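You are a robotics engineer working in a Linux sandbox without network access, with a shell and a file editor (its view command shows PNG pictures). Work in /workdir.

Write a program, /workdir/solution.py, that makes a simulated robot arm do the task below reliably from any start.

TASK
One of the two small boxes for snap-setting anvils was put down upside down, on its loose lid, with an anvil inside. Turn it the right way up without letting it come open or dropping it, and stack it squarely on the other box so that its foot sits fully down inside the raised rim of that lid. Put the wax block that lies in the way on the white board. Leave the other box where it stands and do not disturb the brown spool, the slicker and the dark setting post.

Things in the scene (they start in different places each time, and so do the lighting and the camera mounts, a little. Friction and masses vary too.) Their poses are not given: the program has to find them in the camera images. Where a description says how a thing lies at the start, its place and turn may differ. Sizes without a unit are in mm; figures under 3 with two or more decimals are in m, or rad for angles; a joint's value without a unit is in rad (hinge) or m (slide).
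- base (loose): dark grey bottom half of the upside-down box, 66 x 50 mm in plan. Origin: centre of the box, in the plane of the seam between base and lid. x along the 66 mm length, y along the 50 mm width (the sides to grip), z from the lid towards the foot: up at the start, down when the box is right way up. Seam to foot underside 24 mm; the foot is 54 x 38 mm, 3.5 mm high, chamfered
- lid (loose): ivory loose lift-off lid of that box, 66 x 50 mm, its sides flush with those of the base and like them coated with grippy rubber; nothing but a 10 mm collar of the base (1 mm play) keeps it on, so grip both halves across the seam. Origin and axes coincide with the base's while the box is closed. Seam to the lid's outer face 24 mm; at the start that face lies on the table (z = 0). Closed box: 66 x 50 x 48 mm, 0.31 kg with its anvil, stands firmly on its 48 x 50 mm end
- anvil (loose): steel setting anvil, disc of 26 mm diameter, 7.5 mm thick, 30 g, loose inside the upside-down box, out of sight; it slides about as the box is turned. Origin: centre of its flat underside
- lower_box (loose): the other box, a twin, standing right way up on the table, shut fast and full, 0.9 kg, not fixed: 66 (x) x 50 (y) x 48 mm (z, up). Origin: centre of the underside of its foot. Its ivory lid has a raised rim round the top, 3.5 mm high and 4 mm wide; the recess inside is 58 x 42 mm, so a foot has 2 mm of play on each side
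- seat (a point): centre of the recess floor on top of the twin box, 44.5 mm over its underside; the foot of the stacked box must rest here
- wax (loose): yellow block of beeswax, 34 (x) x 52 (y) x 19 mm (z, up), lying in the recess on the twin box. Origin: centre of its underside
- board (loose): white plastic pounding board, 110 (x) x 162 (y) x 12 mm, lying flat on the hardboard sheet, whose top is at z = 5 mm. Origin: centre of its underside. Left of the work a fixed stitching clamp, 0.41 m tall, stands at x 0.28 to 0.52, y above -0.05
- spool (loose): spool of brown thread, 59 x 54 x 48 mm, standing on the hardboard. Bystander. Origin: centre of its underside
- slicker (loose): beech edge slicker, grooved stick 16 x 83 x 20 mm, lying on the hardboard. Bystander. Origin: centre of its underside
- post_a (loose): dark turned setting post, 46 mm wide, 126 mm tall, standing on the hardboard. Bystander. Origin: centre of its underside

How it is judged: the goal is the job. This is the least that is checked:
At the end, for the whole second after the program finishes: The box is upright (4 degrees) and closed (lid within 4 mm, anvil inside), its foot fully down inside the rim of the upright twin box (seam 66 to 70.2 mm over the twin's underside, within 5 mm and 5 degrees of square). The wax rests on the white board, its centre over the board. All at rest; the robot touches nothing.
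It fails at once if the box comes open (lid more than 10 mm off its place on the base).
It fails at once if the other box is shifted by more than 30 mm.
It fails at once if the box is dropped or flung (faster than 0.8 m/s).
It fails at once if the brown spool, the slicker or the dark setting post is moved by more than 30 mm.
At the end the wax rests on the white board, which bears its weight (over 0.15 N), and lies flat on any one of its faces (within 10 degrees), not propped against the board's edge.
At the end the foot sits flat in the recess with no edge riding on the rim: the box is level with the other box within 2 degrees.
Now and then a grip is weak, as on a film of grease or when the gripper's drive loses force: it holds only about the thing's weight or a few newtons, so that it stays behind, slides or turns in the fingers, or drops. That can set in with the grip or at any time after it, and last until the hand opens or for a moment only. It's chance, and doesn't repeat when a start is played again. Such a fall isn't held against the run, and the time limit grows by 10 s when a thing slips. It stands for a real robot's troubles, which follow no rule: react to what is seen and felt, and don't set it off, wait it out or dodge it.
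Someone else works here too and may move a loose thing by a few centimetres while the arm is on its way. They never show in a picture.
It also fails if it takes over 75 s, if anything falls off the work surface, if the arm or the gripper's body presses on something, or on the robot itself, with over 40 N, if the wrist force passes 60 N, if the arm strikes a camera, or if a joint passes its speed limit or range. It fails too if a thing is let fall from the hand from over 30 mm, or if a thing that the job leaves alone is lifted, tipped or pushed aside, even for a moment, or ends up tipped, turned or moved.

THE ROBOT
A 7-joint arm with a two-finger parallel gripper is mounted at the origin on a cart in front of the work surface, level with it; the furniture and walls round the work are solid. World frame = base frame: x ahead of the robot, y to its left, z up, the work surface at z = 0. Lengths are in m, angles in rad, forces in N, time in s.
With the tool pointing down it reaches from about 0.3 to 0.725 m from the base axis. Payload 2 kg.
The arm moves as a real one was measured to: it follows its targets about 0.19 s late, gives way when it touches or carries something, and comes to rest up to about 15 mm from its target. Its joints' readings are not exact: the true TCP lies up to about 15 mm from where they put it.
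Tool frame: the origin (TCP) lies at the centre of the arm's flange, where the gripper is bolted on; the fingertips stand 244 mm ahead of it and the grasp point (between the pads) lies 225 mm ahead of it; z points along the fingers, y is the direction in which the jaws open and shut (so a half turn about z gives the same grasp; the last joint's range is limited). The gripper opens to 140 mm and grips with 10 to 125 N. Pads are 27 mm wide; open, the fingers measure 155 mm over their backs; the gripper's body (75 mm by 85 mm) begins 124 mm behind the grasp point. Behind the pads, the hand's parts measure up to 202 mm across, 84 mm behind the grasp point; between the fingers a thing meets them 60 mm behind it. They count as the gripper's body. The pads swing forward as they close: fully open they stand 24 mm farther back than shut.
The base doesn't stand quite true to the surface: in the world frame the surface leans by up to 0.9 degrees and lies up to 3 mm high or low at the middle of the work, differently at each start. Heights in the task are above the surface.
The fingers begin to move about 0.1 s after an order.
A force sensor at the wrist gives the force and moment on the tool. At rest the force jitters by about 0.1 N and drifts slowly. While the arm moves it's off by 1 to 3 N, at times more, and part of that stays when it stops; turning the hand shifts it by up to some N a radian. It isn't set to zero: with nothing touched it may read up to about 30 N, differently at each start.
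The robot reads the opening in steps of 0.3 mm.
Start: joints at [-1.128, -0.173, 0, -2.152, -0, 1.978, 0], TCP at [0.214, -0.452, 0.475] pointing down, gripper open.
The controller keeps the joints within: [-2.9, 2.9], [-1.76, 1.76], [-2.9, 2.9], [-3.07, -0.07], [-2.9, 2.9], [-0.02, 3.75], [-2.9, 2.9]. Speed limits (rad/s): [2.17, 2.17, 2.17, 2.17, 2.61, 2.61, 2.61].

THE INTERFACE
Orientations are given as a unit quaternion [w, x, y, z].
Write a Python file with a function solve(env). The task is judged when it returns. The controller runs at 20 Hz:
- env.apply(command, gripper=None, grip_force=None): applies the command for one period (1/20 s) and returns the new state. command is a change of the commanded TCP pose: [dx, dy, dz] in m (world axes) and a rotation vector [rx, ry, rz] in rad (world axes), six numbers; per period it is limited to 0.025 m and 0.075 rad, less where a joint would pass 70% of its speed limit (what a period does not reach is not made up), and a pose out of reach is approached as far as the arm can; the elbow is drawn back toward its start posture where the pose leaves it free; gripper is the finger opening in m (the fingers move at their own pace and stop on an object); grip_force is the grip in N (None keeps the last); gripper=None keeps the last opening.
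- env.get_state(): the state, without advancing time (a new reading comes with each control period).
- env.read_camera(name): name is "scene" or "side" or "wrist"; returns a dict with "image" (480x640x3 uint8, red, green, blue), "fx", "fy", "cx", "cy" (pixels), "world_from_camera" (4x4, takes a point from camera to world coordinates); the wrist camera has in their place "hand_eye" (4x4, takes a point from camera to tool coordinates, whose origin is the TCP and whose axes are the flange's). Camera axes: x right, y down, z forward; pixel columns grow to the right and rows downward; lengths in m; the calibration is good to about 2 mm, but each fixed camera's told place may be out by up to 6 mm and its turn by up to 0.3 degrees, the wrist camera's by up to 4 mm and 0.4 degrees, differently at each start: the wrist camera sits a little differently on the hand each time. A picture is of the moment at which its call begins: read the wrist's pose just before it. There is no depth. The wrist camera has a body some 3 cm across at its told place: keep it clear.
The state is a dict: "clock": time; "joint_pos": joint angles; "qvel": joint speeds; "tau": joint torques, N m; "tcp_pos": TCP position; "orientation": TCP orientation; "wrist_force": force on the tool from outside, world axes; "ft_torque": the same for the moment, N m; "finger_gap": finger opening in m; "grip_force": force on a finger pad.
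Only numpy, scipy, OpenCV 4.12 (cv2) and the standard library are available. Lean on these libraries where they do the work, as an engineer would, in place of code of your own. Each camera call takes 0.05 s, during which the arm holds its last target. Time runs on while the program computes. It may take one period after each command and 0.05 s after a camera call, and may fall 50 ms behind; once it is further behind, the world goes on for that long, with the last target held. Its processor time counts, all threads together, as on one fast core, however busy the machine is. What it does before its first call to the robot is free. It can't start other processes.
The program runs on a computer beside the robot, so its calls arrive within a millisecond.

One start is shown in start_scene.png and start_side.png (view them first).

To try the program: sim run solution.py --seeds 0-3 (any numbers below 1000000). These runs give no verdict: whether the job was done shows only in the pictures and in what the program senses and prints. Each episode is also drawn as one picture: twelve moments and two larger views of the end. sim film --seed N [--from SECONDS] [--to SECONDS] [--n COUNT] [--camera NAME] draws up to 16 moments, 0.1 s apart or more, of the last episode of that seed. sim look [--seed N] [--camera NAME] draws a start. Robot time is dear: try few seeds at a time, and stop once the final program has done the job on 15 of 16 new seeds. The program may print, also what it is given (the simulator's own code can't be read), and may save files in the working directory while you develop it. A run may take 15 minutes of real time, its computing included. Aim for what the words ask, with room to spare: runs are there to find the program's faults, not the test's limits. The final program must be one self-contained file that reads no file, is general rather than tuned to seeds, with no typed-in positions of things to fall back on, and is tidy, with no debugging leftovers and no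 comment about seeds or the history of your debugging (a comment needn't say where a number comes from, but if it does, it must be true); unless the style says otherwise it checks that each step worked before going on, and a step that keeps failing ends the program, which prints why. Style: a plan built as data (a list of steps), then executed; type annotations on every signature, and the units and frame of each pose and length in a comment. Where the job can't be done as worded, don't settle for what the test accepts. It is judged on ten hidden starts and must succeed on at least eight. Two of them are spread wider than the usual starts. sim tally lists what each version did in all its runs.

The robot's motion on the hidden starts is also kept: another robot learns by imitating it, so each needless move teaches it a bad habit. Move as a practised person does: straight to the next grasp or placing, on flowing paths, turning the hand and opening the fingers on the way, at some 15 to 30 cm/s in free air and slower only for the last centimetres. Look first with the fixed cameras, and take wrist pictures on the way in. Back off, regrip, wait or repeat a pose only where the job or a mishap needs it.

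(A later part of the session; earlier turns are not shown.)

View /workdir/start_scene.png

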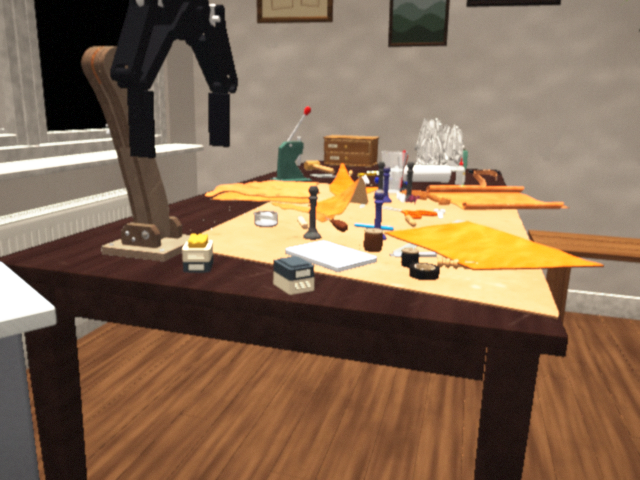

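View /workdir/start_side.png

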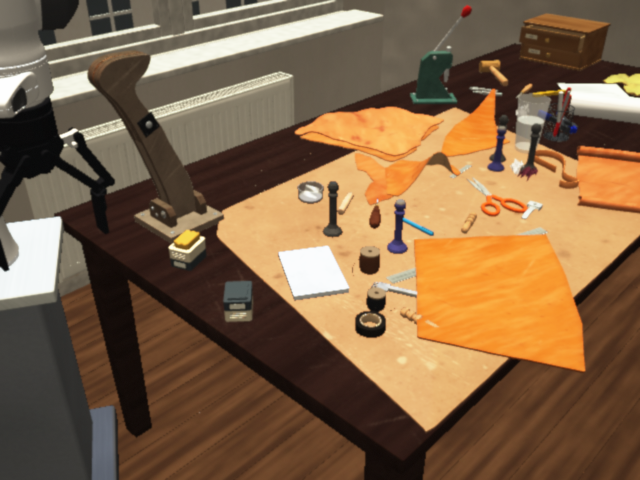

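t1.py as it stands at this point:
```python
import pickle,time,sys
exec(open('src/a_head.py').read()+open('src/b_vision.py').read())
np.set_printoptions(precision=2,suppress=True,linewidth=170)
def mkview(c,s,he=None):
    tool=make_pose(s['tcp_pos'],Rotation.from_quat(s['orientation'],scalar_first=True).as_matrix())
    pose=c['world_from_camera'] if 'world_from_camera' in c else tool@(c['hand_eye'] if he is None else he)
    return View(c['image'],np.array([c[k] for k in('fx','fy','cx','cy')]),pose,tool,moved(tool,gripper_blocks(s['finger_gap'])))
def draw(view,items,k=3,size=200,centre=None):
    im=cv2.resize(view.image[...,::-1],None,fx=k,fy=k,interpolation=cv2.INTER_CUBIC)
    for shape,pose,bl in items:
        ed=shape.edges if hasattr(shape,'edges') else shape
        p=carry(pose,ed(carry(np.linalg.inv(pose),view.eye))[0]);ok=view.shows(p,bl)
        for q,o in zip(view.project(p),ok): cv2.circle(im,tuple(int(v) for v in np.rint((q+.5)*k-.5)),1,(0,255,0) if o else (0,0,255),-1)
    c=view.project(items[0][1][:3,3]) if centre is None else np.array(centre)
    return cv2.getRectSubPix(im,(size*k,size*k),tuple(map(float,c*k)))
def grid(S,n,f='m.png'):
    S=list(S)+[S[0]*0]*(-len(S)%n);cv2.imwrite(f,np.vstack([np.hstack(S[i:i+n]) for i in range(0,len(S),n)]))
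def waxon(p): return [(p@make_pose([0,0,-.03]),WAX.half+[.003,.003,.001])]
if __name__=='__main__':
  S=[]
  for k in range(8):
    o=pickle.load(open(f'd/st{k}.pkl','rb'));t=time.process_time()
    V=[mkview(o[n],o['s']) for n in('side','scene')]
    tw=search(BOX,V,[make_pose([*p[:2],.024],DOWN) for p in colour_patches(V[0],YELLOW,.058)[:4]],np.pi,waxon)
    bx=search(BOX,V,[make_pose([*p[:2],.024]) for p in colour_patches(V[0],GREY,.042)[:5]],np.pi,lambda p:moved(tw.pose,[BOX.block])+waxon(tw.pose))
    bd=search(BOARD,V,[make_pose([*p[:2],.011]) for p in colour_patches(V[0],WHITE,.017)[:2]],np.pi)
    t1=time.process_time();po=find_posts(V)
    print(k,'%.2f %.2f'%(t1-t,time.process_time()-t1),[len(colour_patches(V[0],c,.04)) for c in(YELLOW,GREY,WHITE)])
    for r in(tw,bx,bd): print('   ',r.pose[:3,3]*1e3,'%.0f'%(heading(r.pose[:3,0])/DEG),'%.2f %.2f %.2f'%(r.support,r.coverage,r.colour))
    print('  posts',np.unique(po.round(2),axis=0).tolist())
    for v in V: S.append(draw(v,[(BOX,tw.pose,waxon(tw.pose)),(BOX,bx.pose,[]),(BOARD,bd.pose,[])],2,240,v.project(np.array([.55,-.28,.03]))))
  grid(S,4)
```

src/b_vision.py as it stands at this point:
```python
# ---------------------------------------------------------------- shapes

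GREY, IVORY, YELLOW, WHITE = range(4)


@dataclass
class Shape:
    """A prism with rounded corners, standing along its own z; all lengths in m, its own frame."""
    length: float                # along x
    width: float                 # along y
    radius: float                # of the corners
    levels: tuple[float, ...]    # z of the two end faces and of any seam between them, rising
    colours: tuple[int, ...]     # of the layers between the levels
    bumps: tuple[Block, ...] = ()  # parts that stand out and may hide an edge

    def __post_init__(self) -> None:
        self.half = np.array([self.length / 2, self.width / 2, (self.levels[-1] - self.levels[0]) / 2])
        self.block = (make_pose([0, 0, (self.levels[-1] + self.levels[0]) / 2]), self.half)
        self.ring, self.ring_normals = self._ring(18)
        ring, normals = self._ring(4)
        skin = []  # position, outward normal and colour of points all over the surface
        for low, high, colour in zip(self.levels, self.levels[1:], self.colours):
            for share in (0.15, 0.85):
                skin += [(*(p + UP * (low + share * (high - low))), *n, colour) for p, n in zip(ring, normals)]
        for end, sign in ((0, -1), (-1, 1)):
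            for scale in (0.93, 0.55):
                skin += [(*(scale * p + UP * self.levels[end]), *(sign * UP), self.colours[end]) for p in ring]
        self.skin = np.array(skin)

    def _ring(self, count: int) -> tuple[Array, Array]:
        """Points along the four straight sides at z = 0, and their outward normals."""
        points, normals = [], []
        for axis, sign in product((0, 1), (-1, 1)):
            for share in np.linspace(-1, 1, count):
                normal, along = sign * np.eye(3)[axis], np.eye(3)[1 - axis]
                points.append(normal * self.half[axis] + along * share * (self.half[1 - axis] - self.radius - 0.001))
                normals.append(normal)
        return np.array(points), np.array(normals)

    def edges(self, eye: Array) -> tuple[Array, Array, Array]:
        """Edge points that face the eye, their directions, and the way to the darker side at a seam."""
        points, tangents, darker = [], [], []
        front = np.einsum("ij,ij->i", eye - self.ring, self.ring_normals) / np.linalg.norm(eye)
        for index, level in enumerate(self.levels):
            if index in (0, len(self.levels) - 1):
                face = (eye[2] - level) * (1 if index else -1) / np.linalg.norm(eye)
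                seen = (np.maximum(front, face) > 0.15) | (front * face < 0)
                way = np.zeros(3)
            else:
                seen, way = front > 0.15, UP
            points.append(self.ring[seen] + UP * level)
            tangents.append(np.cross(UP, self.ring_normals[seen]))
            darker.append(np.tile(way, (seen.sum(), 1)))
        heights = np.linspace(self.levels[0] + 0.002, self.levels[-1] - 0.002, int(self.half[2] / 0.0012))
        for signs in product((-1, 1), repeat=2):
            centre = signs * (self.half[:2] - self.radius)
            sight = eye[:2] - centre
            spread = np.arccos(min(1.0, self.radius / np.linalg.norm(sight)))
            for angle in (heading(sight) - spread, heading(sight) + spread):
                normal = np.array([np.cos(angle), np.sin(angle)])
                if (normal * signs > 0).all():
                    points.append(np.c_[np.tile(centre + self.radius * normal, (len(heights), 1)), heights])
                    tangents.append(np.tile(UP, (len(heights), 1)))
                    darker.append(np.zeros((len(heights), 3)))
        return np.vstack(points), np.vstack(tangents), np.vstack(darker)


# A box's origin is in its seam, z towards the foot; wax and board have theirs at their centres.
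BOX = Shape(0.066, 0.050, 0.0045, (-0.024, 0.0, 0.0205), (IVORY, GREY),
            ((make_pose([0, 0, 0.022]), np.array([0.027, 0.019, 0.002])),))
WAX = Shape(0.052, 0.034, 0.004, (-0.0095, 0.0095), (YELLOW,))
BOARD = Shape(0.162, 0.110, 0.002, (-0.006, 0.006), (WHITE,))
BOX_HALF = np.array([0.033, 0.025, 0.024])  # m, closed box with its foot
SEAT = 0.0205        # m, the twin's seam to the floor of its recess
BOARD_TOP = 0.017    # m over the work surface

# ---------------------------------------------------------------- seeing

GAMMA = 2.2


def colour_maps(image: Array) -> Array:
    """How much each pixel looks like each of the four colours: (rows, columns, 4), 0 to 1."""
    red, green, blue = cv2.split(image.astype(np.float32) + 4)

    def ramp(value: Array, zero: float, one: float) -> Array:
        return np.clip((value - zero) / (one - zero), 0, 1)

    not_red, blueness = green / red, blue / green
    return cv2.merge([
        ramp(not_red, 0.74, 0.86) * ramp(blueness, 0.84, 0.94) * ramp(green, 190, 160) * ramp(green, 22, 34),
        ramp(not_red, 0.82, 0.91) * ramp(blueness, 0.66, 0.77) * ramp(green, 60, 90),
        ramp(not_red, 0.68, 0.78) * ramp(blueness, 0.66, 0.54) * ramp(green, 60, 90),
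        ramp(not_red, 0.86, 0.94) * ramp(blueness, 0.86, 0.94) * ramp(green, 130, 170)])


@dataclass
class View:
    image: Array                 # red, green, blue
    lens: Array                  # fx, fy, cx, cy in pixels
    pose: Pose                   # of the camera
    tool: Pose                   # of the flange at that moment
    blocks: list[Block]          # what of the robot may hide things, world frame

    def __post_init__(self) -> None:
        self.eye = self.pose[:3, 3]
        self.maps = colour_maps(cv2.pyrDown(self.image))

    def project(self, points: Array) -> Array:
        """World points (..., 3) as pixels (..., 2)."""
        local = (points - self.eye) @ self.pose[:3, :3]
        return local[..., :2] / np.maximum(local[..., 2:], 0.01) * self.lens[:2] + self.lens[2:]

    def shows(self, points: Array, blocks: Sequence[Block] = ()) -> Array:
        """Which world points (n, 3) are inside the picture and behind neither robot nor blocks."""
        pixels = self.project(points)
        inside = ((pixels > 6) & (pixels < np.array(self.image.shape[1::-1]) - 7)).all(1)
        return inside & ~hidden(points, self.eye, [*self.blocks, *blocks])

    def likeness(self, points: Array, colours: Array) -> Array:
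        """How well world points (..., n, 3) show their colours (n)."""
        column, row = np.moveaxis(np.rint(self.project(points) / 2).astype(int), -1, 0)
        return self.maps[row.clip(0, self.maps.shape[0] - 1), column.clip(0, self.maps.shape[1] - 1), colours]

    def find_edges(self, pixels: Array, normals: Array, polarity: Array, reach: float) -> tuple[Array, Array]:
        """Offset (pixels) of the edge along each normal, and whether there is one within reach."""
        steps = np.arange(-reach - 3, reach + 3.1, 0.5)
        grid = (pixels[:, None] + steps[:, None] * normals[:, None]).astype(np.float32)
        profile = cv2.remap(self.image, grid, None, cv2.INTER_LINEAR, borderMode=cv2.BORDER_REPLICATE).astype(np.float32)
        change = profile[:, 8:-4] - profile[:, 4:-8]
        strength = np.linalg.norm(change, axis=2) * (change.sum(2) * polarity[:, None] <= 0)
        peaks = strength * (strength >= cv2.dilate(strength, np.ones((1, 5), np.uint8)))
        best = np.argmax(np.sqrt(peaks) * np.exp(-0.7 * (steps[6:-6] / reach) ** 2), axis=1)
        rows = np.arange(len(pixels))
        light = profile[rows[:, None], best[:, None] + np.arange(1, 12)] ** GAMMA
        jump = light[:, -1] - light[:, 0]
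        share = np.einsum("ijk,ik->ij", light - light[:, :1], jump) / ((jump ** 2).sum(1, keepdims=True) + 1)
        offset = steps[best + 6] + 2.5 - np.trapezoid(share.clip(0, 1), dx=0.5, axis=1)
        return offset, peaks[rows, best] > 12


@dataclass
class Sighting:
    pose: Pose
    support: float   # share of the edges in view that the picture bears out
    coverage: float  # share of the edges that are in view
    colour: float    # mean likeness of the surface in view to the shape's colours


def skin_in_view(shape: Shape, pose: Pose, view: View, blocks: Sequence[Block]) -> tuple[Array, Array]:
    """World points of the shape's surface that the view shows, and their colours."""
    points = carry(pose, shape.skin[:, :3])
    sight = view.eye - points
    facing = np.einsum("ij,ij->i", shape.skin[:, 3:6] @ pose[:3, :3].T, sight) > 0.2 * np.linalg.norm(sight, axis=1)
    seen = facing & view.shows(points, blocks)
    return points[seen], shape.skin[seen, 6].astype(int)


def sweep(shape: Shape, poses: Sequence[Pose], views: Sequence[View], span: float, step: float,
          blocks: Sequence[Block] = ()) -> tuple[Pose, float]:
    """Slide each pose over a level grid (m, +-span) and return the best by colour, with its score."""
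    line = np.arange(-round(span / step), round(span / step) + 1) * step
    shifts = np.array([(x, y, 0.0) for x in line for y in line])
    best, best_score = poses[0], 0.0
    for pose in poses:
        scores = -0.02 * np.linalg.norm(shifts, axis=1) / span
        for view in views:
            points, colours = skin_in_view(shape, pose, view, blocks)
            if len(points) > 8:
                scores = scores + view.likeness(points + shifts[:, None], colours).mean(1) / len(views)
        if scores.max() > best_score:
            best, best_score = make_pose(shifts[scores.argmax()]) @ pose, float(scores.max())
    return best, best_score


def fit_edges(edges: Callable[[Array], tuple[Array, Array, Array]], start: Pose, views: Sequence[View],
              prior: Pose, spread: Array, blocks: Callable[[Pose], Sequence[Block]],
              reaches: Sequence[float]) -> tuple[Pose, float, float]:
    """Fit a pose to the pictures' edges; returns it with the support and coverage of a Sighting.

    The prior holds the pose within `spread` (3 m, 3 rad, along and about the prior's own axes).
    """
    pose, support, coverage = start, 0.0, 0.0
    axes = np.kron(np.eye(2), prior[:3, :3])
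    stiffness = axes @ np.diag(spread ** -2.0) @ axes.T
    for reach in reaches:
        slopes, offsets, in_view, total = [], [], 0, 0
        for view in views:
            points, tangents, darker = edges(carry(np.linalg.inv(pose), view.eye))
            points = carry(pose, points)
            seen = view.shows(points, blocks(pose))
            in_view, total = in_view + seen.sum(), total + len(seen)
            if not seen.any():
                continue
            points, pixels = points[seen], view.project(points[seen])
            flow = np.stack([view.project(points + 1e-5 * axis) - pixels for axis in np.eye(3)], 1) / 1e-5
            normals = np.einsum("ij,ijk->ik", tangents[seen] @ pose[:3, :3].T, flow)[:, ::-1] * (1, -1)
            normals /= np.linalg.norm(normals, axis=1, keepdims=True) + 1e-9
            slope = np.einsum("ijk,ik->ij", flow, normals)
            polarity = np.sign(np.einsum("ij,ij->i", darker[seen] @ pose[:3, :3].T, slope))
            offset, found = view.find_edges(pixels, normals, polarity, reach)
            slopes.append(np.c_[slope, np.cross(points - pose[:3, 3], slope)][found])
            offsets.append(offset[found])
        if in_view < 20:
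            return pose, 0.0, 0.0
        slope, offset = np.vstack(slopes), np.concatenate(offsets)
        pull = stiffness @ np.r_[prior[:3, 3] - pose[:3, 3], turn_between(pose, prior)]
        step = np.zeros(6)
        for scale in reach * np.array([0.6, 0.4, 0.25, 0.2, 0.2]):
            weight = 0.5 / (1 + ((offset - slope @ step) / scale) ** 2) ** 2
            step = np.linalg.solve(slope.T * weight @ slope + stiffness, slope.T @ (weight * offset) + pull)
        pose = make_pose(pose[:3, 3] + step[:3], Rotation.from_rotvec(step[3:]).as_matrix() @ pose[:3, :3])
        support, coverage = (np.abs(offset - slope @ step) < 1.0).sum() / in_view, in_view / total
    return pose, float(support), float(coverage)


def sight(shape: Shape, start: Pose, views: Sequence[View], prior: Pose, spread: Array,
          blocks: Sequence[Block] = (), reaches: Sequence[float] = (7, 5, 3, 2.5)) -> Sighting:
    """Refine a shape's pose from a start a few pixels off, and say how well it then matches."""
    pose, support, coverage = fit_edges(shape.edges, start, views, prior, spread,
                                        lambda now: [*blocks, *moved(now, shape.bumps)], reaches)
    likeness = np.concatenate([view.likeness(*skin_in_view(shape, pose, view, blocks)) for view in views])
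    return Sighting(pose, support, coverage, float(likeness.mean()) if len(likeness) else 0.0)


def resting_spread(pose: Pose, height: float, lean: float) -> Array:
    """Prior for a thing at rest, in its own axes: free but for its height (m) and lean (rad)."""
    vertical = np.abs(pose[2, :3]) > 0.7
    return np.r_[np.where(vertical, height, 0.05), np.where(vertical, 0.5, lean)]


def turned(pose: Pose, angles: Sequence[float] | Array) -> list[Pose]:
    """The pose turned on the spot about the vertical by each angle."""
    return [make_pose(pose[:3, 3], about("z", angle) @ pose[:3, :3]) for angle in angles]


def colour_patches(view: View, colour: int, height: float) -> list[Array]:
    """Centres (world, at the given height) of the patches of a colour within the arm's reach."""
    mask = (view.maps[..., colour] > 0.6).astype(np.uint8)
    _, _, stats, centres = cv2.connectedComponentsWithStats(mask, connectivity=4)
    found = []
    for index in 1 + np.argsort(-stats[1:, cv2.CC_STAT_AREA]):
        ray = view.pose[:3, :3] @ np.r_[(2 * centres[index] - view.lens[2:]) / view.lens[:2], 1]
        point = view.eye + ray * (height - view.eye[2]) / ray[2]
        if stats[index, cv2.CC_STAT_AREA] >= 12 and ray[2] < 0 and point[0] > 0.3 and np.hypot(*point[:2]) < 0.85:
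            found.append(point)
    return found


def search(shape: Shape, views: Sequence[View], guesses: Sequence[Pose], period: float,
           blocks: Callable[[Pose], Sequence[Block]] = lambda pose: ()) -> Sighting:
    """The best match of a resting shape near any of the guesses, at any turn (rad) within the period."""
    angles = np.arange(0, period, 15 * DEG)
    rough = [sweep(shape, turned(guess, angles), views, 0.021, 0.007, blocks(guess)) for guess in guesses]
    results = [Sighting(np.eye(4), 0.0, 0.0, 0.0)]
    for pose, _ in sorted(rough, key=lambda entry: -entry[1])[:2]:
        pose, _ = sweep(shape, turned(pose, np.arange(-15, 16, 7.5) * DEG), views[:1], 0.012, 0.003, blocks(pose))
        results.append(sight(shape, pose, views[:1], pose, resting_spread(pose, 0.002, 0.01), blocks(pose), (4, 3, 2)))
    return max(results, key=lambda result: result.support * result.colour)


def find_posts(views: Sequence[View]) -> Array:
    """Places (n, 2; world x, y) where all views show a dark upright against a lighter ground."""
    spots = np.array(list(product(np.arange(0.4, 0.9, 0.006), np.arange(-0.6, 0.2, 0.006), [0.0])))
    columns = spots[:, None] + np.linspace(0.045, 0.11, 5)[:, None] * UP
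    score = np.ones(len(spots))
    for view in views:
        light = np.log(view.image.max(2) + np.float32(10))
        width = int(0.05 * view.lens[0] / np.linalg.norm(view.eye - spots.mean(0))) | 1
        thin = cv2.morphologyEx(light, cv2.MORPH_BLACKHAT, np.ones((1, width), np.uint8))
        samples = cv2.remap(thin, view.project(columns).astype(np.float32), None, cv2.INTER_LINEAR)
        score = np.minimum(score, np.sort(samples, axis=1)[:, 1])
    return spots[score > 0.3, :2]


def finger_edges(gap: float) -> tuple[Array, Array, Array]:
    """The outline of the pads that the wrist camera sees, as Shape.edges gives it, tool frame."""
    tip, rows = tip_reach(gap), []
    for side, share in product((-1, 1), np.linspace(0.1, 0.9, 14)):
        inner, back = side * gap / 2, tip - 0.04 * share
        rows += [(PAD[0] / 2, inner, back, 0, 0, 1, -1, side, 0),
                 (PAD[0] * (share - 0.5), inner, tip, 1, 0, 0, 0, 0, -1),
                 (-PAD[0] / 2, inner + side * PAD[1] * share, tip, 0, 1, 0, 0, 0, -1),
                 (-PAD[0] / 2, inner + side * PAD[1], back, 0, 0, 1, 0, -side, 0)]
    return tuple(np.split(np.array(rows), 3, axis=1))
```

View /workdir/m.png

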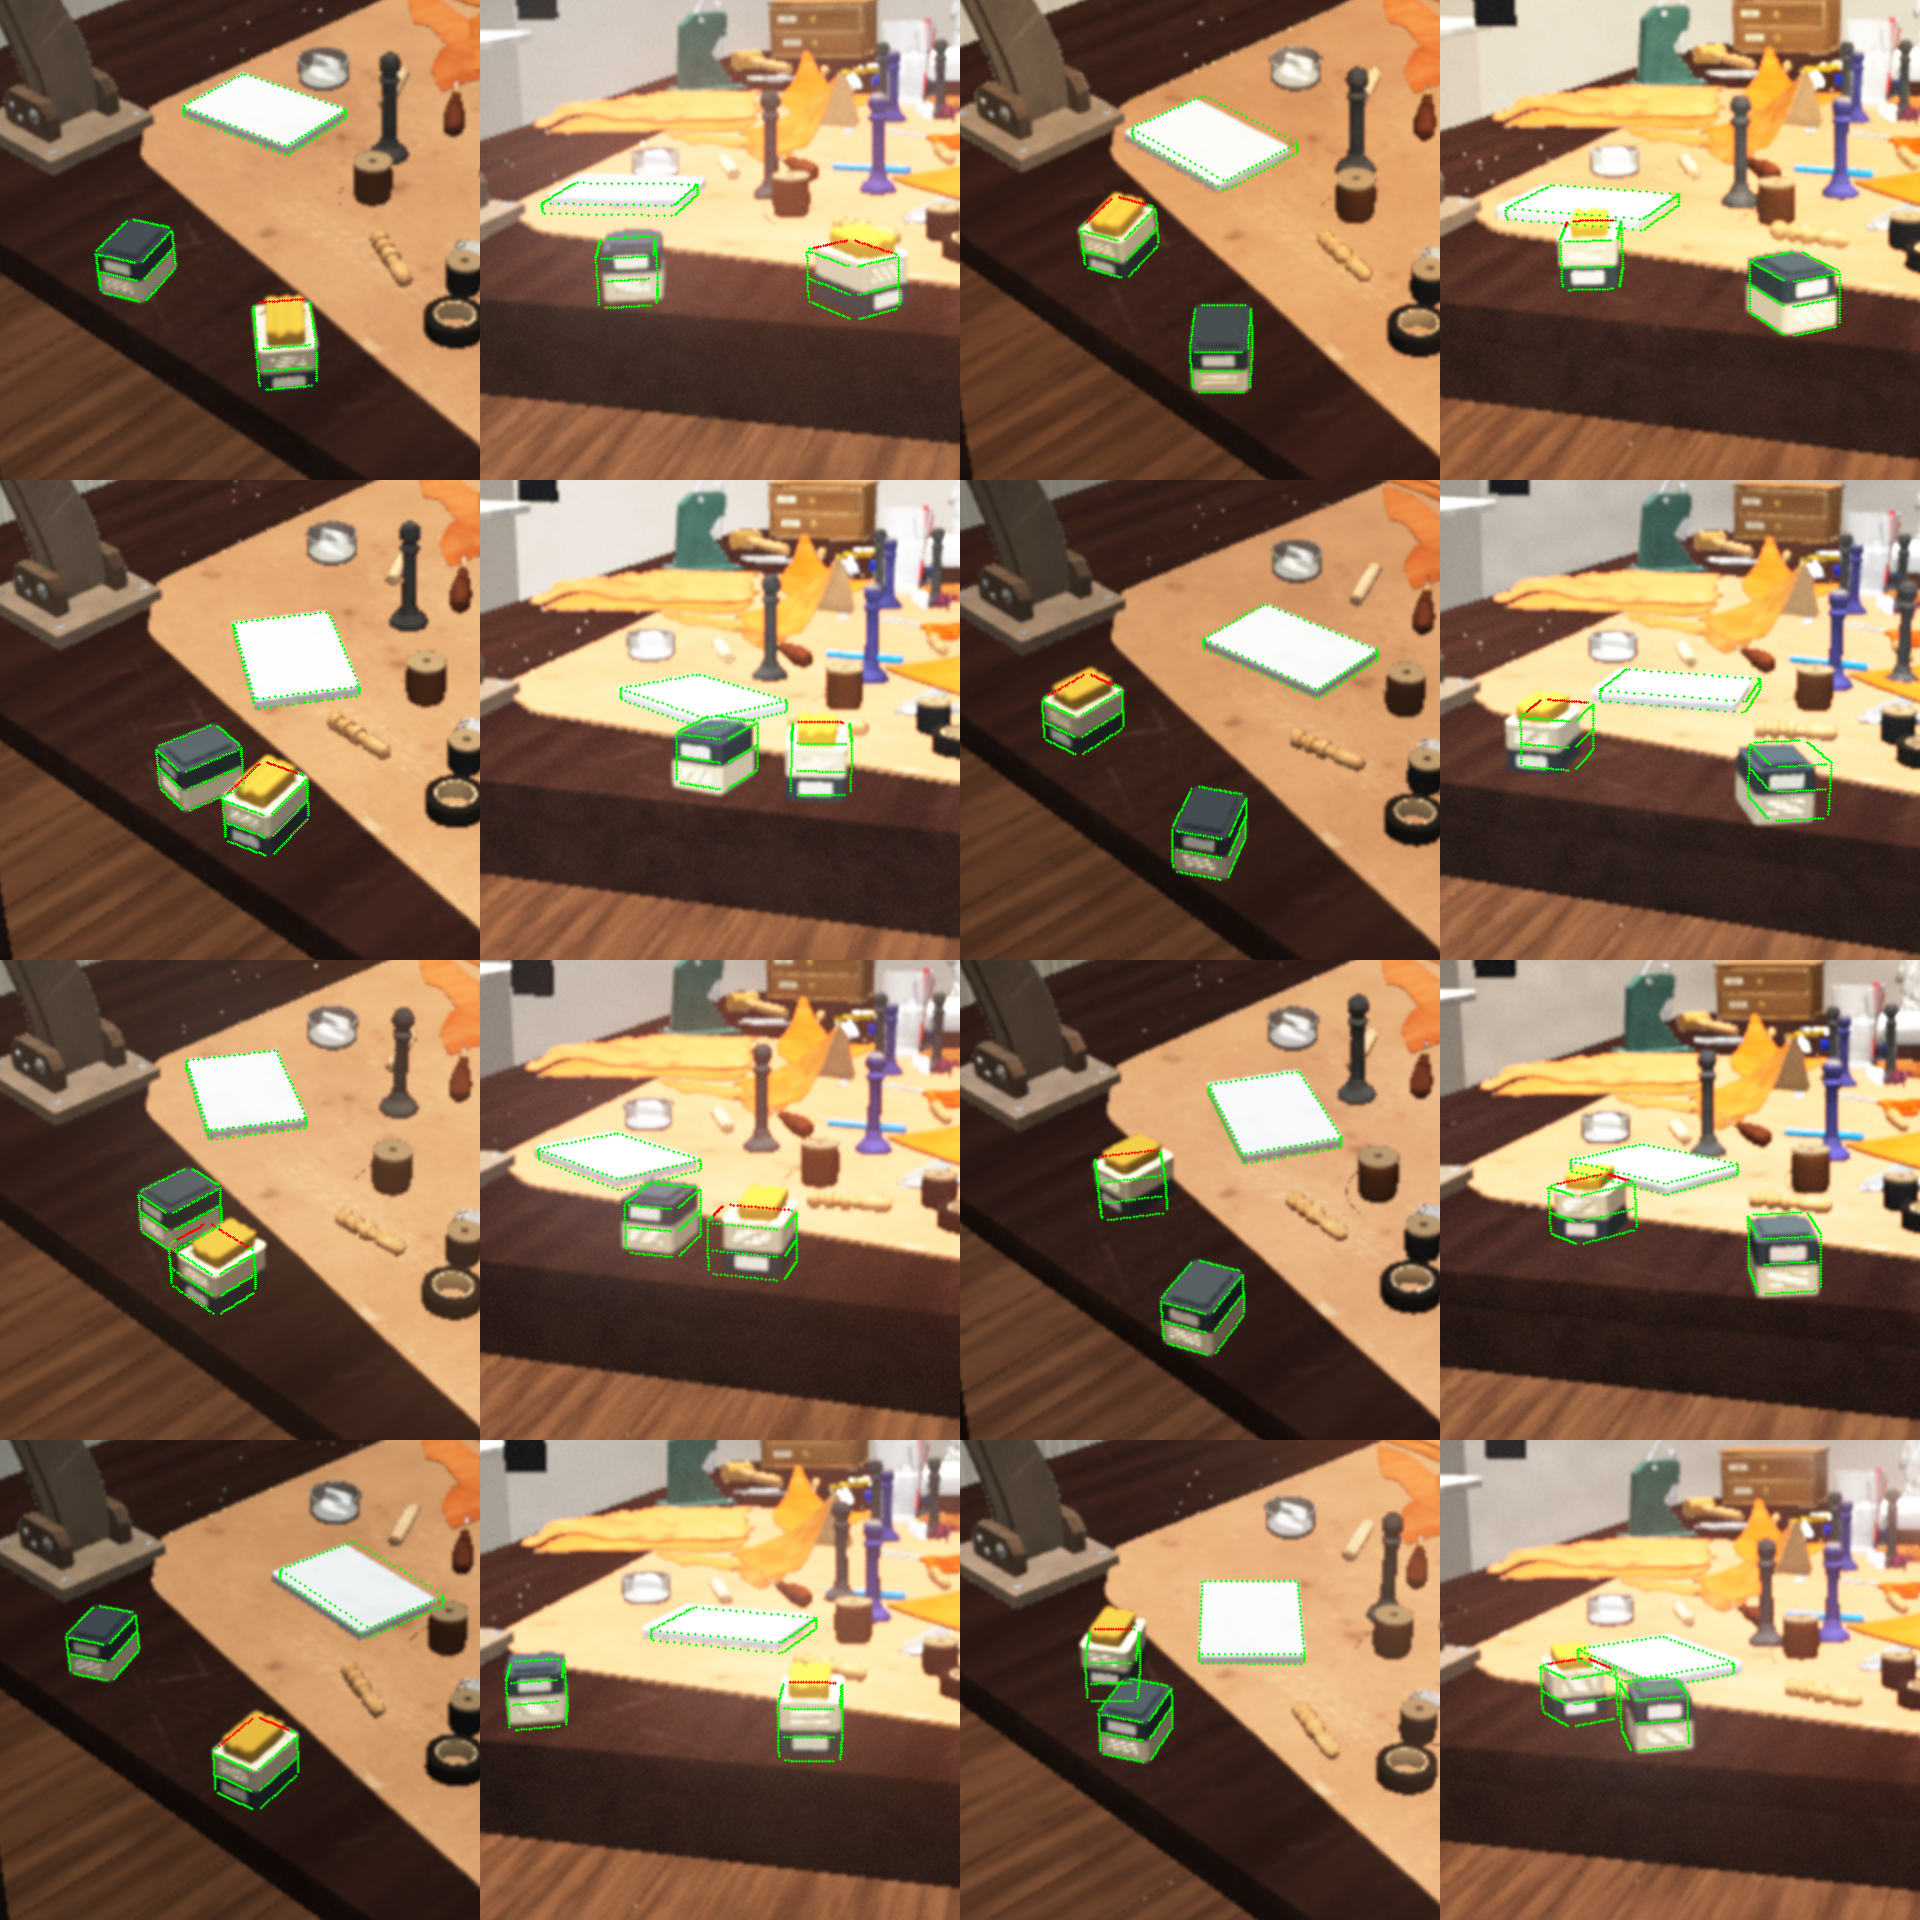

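```bash
cd /workdir; python3 - <<'E'
s=open('src/b_vision.py').read()
s=s.replace('''@dataclass
class View:''','''def edge_maps(image: Array) -> Array:
    """How clearly each pixel lies on an edge facing 0, 45, 90 or 135 degrees: (rows, columns, 4), 0 to 1."""
    light = np.log(image.astype(np.float32) + 15)
    across, down = (cv2.Sobel(light, cv2.CV_32F, *order) for order in ((1, 0), (0, 1)))
    slopes = [cv2.transform(np.abs(slope), np.ones((1, 3)))
              for slope in (across, 0.707 * (across + down), down, 0.707 * (down - across))]
    return cv2.merge([np.tanh(np.maximum(slopes[index] - slopes[index - 2], 0) / 2) for index in range(4)])


@dataclass
class View:''')
s=s.replace('''        self.maps = colour_maps(cv2.pyrDown(self.image))
''','''        small = cv2.pyrDown(self.image)
        self.maps = np.dstack([colour_maps(small), edge_maps(small)])
''')
s=s.replace('''    def likeness(self, points: Array, colours: Array) -> Array:
        """How well world points (..., n, 3) show their colours (n)."""''','''    def likeness(self, points: Array, features: Array) -> Array:
        """How well world points (..., n, 3) show their features (n): colours, or edges from 4 on."""''').replace("- 1), colours]","- 1), features]")
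s=s.replace('''def sweep(''','''def outline_in_view(shape: Shape, pose: Pose, view: View, blocks: Sequence[Block]) -> tuple[Array, Array]:
    """World points on the shape's edges that the view shows, and the edge feature of each."""
    points, tangents, _ = shape.edges(carry(np.linalg.inv(pose), view.eye))
    points, ahead = carry(pose, points[::3]), carry(pose, (points + 0.001 * tangents)[::3])
    run = view.project(ahead) - view.project(points)
    seen = view.shows(points, blocks)
    return points[seen], 4 + (np.rint(np.arctan2(run[seen, 1], run[seen, 0]) / (np.pi / 4)).astype(int) + 2) % 4


def sweep(''')
s=s.replace('''        for view in views:
            points, colours = skin_in_view(shape, pose, view, blocks)
            if len(points) > 8:
                scores = scores + view.likeness(points + shifts[:, None], colours).mean(1) / len(views)
''','''        for view, in_view in product(views, (skin_in_view, outline_in_view)):
            points, features = in_view(shape, pose, view, blocks)
            if len(points) > 8:
                scores = scores + view.likeness(points + shifts[:, None], features).mean(1) / len(views)
''').replace("return the best by colour, with","return the best match, with")
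a=s.index('def search(');b=s.index('def find_posts')
s=s[:a]+'''def search(shape: Shape, view: View, guesses: Sequence[Pose], period: float,
           blocks: Callable[[Pose], Sequence[Block]] = lambda pose: ()) -> Sighting:
    """The best match of a resting shape near any of the guesses, at any turn (rad) within the period."""
    rough = [sweep(shape, [pose], [view], 0.02, 0.004, blocks(pose))
             for guess in guesses for pose in turned(guess, np.arange(0, period, 15 * DEG))]
    results = [Sighting(np.eye(4), 0.0, 0.0, 0.0)]
    for pose, _ in sorted(rough, key=lambda entry: -entry[1])[:4]:
        results.append(sight(shape, pose, [view], pose, resting_spread(pose, 0.002, 0.01), blocks(pose), (4, 3, 2)))
    return max(results, key=lambda result: result.support * result.colour)


'''+s[b:]
open('src/b_vision.py','w').write(s)
E
sed -i 's/search(BOX,V,/search(BOX,V[0],/; s/search(BOARD,V,/search(BOARD,V[0],/; s/^    print(.  posts.*$//' t1.py; python3 t1.py
cat > t2.py <<'E'
from t1 import *
log,pics=pickle.load(open('d/p1.pkl','rb'))
W=[p for p in pics if p['name']=='wrist']
S=[]
for i,c in enumerate(W):
    v=mkview(c,c['s']);g=c['s']['finger_gap'];v.blocks=[]
    if g<.02: continue
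    G=v.tool@make_pose([0,0,.225])
    fe=finger_edges(g);fe=(fe[0]-[0,0,.225],fe[1],fe[2])
    p,su,co=fit_edges(lambda e:fe,G,[v],G,np.array([.004,.004,.004,.004,.004,.004]),lambda p:[],(10,7,4,3,2))
    print(i,'%.3f'%g,(np.linalg.inv(G)@p)[:3,3]*1e3,turn_between(np.eye(3),np.linalg.inv(G)@p)/DEG,'%.2f'%su)
    if i in(0,3,10): S.append(draw(v,[(lambda e:fe,p,[])],2,300))
tw=make_pose([.476,-.2436,.024],about('z',49*DEG)@DOWN);bx=make_pose([.534,-.437,.024],about('z',73*DEG))
for name,P,bl in(('tw',tw,waxon),('bx',bx,lambda p:[])):
  for i,c in enumerate(W):
    t=time.process_time()
    v=mkview(c,c['s'])
    p,sc=sweep(BOX,[P],[v],.04,.004,bl(P))
    r=sight(BOX,p,[v],make_pose(p[:3,3],levelled(p[:3,:3])),resting_spread(p,.01,.02),bl(p));t=time.process_time()-t
    print(name,i,r.pose[:3,3]*1e3,r.pose[:2,2]/DEG,'%.1f'%(heading(r.pose[:3,0])/DEG),'%.2f %.2f %.2f sc %.2f t %.3f'%(r.support,r.coverage,r.colour,sc,t))
    if r.support>.6 and r.coverage>.5:P=make_pose(r.pose[:3,3],levelled(r.pose[:3,:3]))
    if (name,i) in[('tw',0),('tw',9),('tw',10),('bx',16),('bx',24),('bx',3)]: S.append(draw(v,[(BOX,r.pose,bl(r.pose))],4,150))
grid(S,3,'m2.png')
E
python3 t2.py
```

View /workdir/m2.png

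```text
0 0.31 0.03 [1, 6, 2]
    [ 548.68 -450.75   24.02] 79 0.74 0.90 0.93
    [ 448.27 -268.99   23.77] 50 0.84 1.00 0.92
    [647.78   9.23  11.32] 125 0.97 1.00 0.82
1 0.18 0.03 [1, 4, 2]
    [ 475.8  -243.85   24.01] 49 0.66 0.81 0.74
    [ 534.36 -437.03   23.79] 73 0.77 1.00 0.92
    [601.43 -66.92  10.67] 118 0.79 1.00 0.78
2 0.16 0.03 [1, 3, 4]
    [ 543.05 -418.09   23.82] 43 0.80 0.82 0.94
    [ 498.88 -334.4    24.  ] 21 0.80 0.93 0.94
    [ 637.02 -150.09   11.29] 86 0.96 1.00 0.92
3 0.32 0.04 [1, 5, 3]
    [ 441.14 -237.09   23.92] 38 0.69 0.83 0.77
    [ 523.33 -444.33   23.67] 61 0.82 1.00 0.93
    [ 683.44 -131.8    10.84] 126 0.95 1.00 0.75
4 0.27 0.04 [1, 3, 2]
    [ 512.78 -376.59   23.94] 32 0.75 0.82 0.72
    [ 492.34 -267.35   23.99] 28 0.69 0.90 0.85
    [604.9  -44.26  11.08] 88 0.90 1.00 0.88
5 0.25 0.03 [1, 6, 2]
    [ 497.9  -212.52   23.97] 32 0.76 0.82 0.70
    [ 519.59 -435.91   23.81] 51 0.83 1.00 0.84
    [ 668.76 -103.78   11.27] 91 0.77 1.00 0.88
6 0.18 0.03 [1, 4, 2]
    [ 536.6  -407.24   23.92] 40 0.74 0.83 0.88
    [ 428.52 -160.34   23.94] 55 0.82 1.00 0.94
    [ 716.97 -111.67   11.24] 112 0.93 1.00 0.76
7 0.14 0.03 [1, 2, 3]
    [ 478.95 -192.53   24.07] 62 0.76 0.82 0.73
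    [ 478.85 -322.48   23.89] 58 0.81 1.00 0.91
    [ 635.41 -141.55   11.23] 77 0.82 1.00 0.90
0 0.140 [0.63 3.27 0.14] [ 0.   -0.02 -0.04] 0.78
1 0.093 [ 0.56  3.27 -0.14] [ 0.03 -0.    0.02] 0.81
2 0.075 [ 0.42  3.22 -0.55] [-0.01 -0.   -0.06] 0.91
3 0.075 [ 0.83  3.12 -0.14] [-0.01 -0.01 -0.02] 0.96
4 0.075 [ 0.68  3.17 -0.18] [-0.01 -0.01 -0.04] 0.98
5 0.075 [0.88 3.15 0.01] [-0.02 -0.01 -0.05] 0.94
6 0.075 [0.9  3.05 0.04] [-0.03 -0.01 -0.05] 0.95
7 0.075 [ 0.61  3.16 -0.14] [-0.   -0.01 -0.03] 1.00
8 0.060 [0.78 3.02 0.11] [-0.   -0.01  0.01] 0.96
9 0.050 [0.77 3.19 0.17] [ 0.01 -0.    0.01] 0.92
10 0.034 [1.18 3.11 0.97] [-0.02 -0.   -0.03] 1.00
11 0.070 [ 0.41  3.25 -0.39] [ 0.02 -0.    0.01] 0.88
12 0.070 [0.63 3.27 0.35] [ 0.02 -0.    0.03] 0.83
13 0.070 [0.74 3.29 0.76] [ 0.01 -0.    0.01] 0.90
14 0.070 [0.53 3.23 0.06] [ 0.02 -0.    0.02] 0.86
15 0.070 [ 0.49  3.04 -0.38] [0.01 0.   0.02] 0.94
16 0.070 [0.46 3.19 0.  ] [0.01 0.   0.01] 0.88
18 0.069 [ 0.59  2.92 -0.16] [-0.02 -0.   -0.01] 0.92
19 0.070 [0.69 3.32 0.59] [ 0.02 -0.    0.03] 0.83
20 0.070 [0.63 3.23 0.31] [ 0.03 -0.    0.03] 0.97
21 0.070 [0.73 3.27 0.71] [0.01 0.   0.01] 0.92
22 0.070 [0.73 3.22 0.6 ] [ 0.01 -0.    0.01] 0.95
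23 0.070 [0.81 3.13 0.62] [-0.01 -0.01 -0.01] 1.00
24 0.070 [0.64 3.11 0.34] [-0.02  0.   -0.03] 0.88
tw 0 [ 463.46 -259.86   23.32] [ 0.3 -0.4] 49.2 0.69 0.82 0.74 sc 1.49 t 0.019
tw 1 [ 463.82 -259.59   22.98] [ 0.3  -0.34] 49.4 0.69 0.82 0.73 sc 1.44 t 0.022
tw 2 [ 465.87 -258.97   22.84] [0.55 0.14] 48.3 0.56 0.82 0.75 sc 1.45 t 0.019
tw 3 [ 466.48 -257.32   23.29] [ 0.37 -0.41] 49.4 0.69 0.80 0.72 sc 1.37 t 0.018
tw 4 [ 469.88 -255.05   18.75] [0.73 0.84] 49.9 0.60 0.76 1.00 sc 0.89 t 0.017
tw 5 [ 469.35 -255.04   30.15] [ 0.61 -0.25] 49.6 0.73 0.97 1.00 sc 0.74 t 0.019
tw 6 [ 470.65 -253.81   31.82] [ 0.76 -1.8 ] 49.7 0.90 0.88 1.00 sc 0.88 t 0.020
tw 7 [ 471.   -252.68   30.02] [-0.18 -0.4 ] 49.6 0.65 0.87 1.00 sc 1.95 t 0.019
tw 8 [ 470.96 -251.18   30.66] [-0.46 -0.55] 49.6 0.69 0.82 0.91 sc 1.73 t 0.019
tw 9 [ 470.96 -251.18   30.66] [ 0. -0.] 49.6 0.00 0.00 1.00 sc 0.00 t 0.010
tw 10 [ 473.96 -249.46   30.72] [-1.07 -1.67] 49.6 0.89 0.88 0.76 sc 1.49 t 0.019
tw 11 [ 473.94 -249.48   30.59] [-1.1 -1.7] 49.6 0.87 0.88 0.73 sc 1.50 t 0.019
tw 12 [ 473.7  -249.74   30.18] [-1.39 -2.08] 49.9 0.91 0.88 0.77 sc 1.49 t 0.018
tw 13 [ 473.59 -249.25   29.68] [-0.95 -0.94] 50.2 0.90 0.73 0.83 sc 1.59 t 0.019
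tw 14 [ 474.7  -247.14   29.26] [ 0.04 -0.09] 50.4 0.81 0.20 1.00 sc 0.69 t 0.016
tw 15 [ 473.59 -249.25   29.68] [0. 0.] 50.2 0.00 0.00 0.00 sc 0.00 t 0.008
tw 16 [ 473.59 -249.25   29.68] [0. 0.] 50.2 0.00 0.00 0.00 sc 0.00 t 0.009
tw 17 [ 473.59 -249.25   29.68] [0. 0.] 50.2 0.00 0.00 0.00 sc 0.00 t 0.009
tw 18 [ 473.59 -249.25   29.68] [0. 0.] 50.2 0.00 0.00 0.00 sc 0.00 t 0.009
tw 19 [ 473.59 -249.25   29.68] [0. 0.] 50.2 0.00 0.00 0.00 sc 0.00 t 0.008
tw 20 [ 467.28 -249.69   28.88] [-0.11 -0.18] 41.2 0.39 0.35 0.54 sc 0.66 t 0.016
tw 21 [ 467.49 -253.06   22.86] [-0.3  -0.01] 48.7 0.79 0.80 0.78 sc 1.48 t 0.017
tw 22 [ 465.21 -247.79   14.66] [-0.46 -0.33] 48.8 0.86 0.81 0.87 sc 1.57 t 0.019
tw 23 [ 464.9  -242.12    9.79] [-0.12 -0.16] 48.4 0.85 0.81 0.90 sc 1.67 t 0.019
tw 24 [ 465.12 -239.91    8.46] [-0.01 -0.05] 48.3 0.82 0.82 0.96 sc 1.77 t 0.019
bx 0 [ 523.86 -449.68   25.26] [0.16 0.19] 73.8 0.92 0.27 0.95 sc 1.77 t 0.015
bx 1 [ 523.48 -449.88   25.51] [0.2 0.2] 72.9 0.96 0.35 0.90 sc 1.82 t 0.014
bx 2 [ 524.7  -449.4    25.75] [0.28 0.19] 72.9 0.98 0.44 0.93 sc 1.82 t 0.012
bx 3 [ 527.74 -447.65   24.57] [0.16 0.13] 70.8 0.95 0.52 0.96 sc 1.88 t 0.012
bx 4 [ 529.34 -449.2    24.24] [0.18 0.43] 72.2 0.74 0.42 1.00 sc 1.61 t 0.011
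bx 5 [ 527.74 -447.65   24.57] [-0. -0.] 70.8 0.00 0.00 0.00 sc 0.00 t 0.007
bx 6 [ 527.74 -447.65   24.57] [-0. -0.] 70.8 0.00 0.00 0.00 sc 0.00 t 0.006
bx 7 [ 527.74 -447.65   24.57] [-0. -0.] 70.8 0.00 0.00 0.00 sc 0.00 t 0.006
bx 8 [ 527.74 -447.65   24.57] [-0. -0.] 70.8 0.00 0.00 0.00 sc 0.00 t 0.006
bx 9 [ 527.74 -447.65   24.57] [-0. -0.] 70.8 0.00 0.00 0.00 sc 0.00 t 0.006
bx 10 [ 535.32 -443.05   28.33] [ 0.11 -0.01] 72.6 1.00 0.44 1.00 sc 1.83 t 0.011
bx 11 [ 535.18 -444.38   27.12] [0.21 0.15] 72.2 0.98 0.39 0.98 sc 1.92 t 0.010
bx 12 [ 535.09 -442.34   28.44] [ 0.13 -0.03] 72.4 1.00 0.59 0.99 sc 1.82 t 0.011
bx 13 [ 534.98 -440.42   29.56] [0.26 0.26] 73.0 0.90 0.88 0.98 sc 1.83 t 0.013
bx 14 [ 534.23 -438.94   29.9 ] [0.7  0.49] 72.6 0.92 0.98 1.00 sc 1.75 t 0.013
bx 15 [ 533.93 -438.49   29.62] [0.08 0.84] 73.3 0.96 1.00 0.98 sc 1.74 t 0.013
bx 16 [ 533.86 -438.87   29.12] [0.14 0.78] 73.3 0.96 1.00 0.99 sc 1.82 t 0.013
bx 17 [ 533.73 -438.33   29.07] [-0.05  0.78] 73.6 0.96 0.97 1.00 sc 1.80 t 0.016
bx 18 [ 533.59 -438.52   29.12] [0.15 0.81] 73.3 0.97 1.00 1.00 sc 1.83 t 0.014
bx 19 [ 532.84 -439.63   29.59] [0.23 0.98] 73.1 0.98 1.00 1.00 sc 1.75 t 0.014
bx 20 [ 530.71 -442.26   28.69] [0.12 0.48] 72.8 0.78 1.00 0.99 sc 1.49 t 0.013
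bx 21 [ 527.84 -443.14   27.05] [0.2  0.24] 72.6 0.75 0.86 1.00 sc 1.85 t 0.012
bx 22 [ 525.74 -442.2    24.62] [0.04 0.03] 72.4 1.00 0.62 1.00 sc 1.81 t 0.011
bx 23 [ 524.71 -440.83   22.28] [0.1  0.02] 72.3 1.00 0.30 1.00 sc 1.82 t 0.012
bx 24 [ 524.38 -440.21   21.62] [0.08 0.02] 71.9 1.00 0.23 1.00 sc 1.66 t 0.011
```

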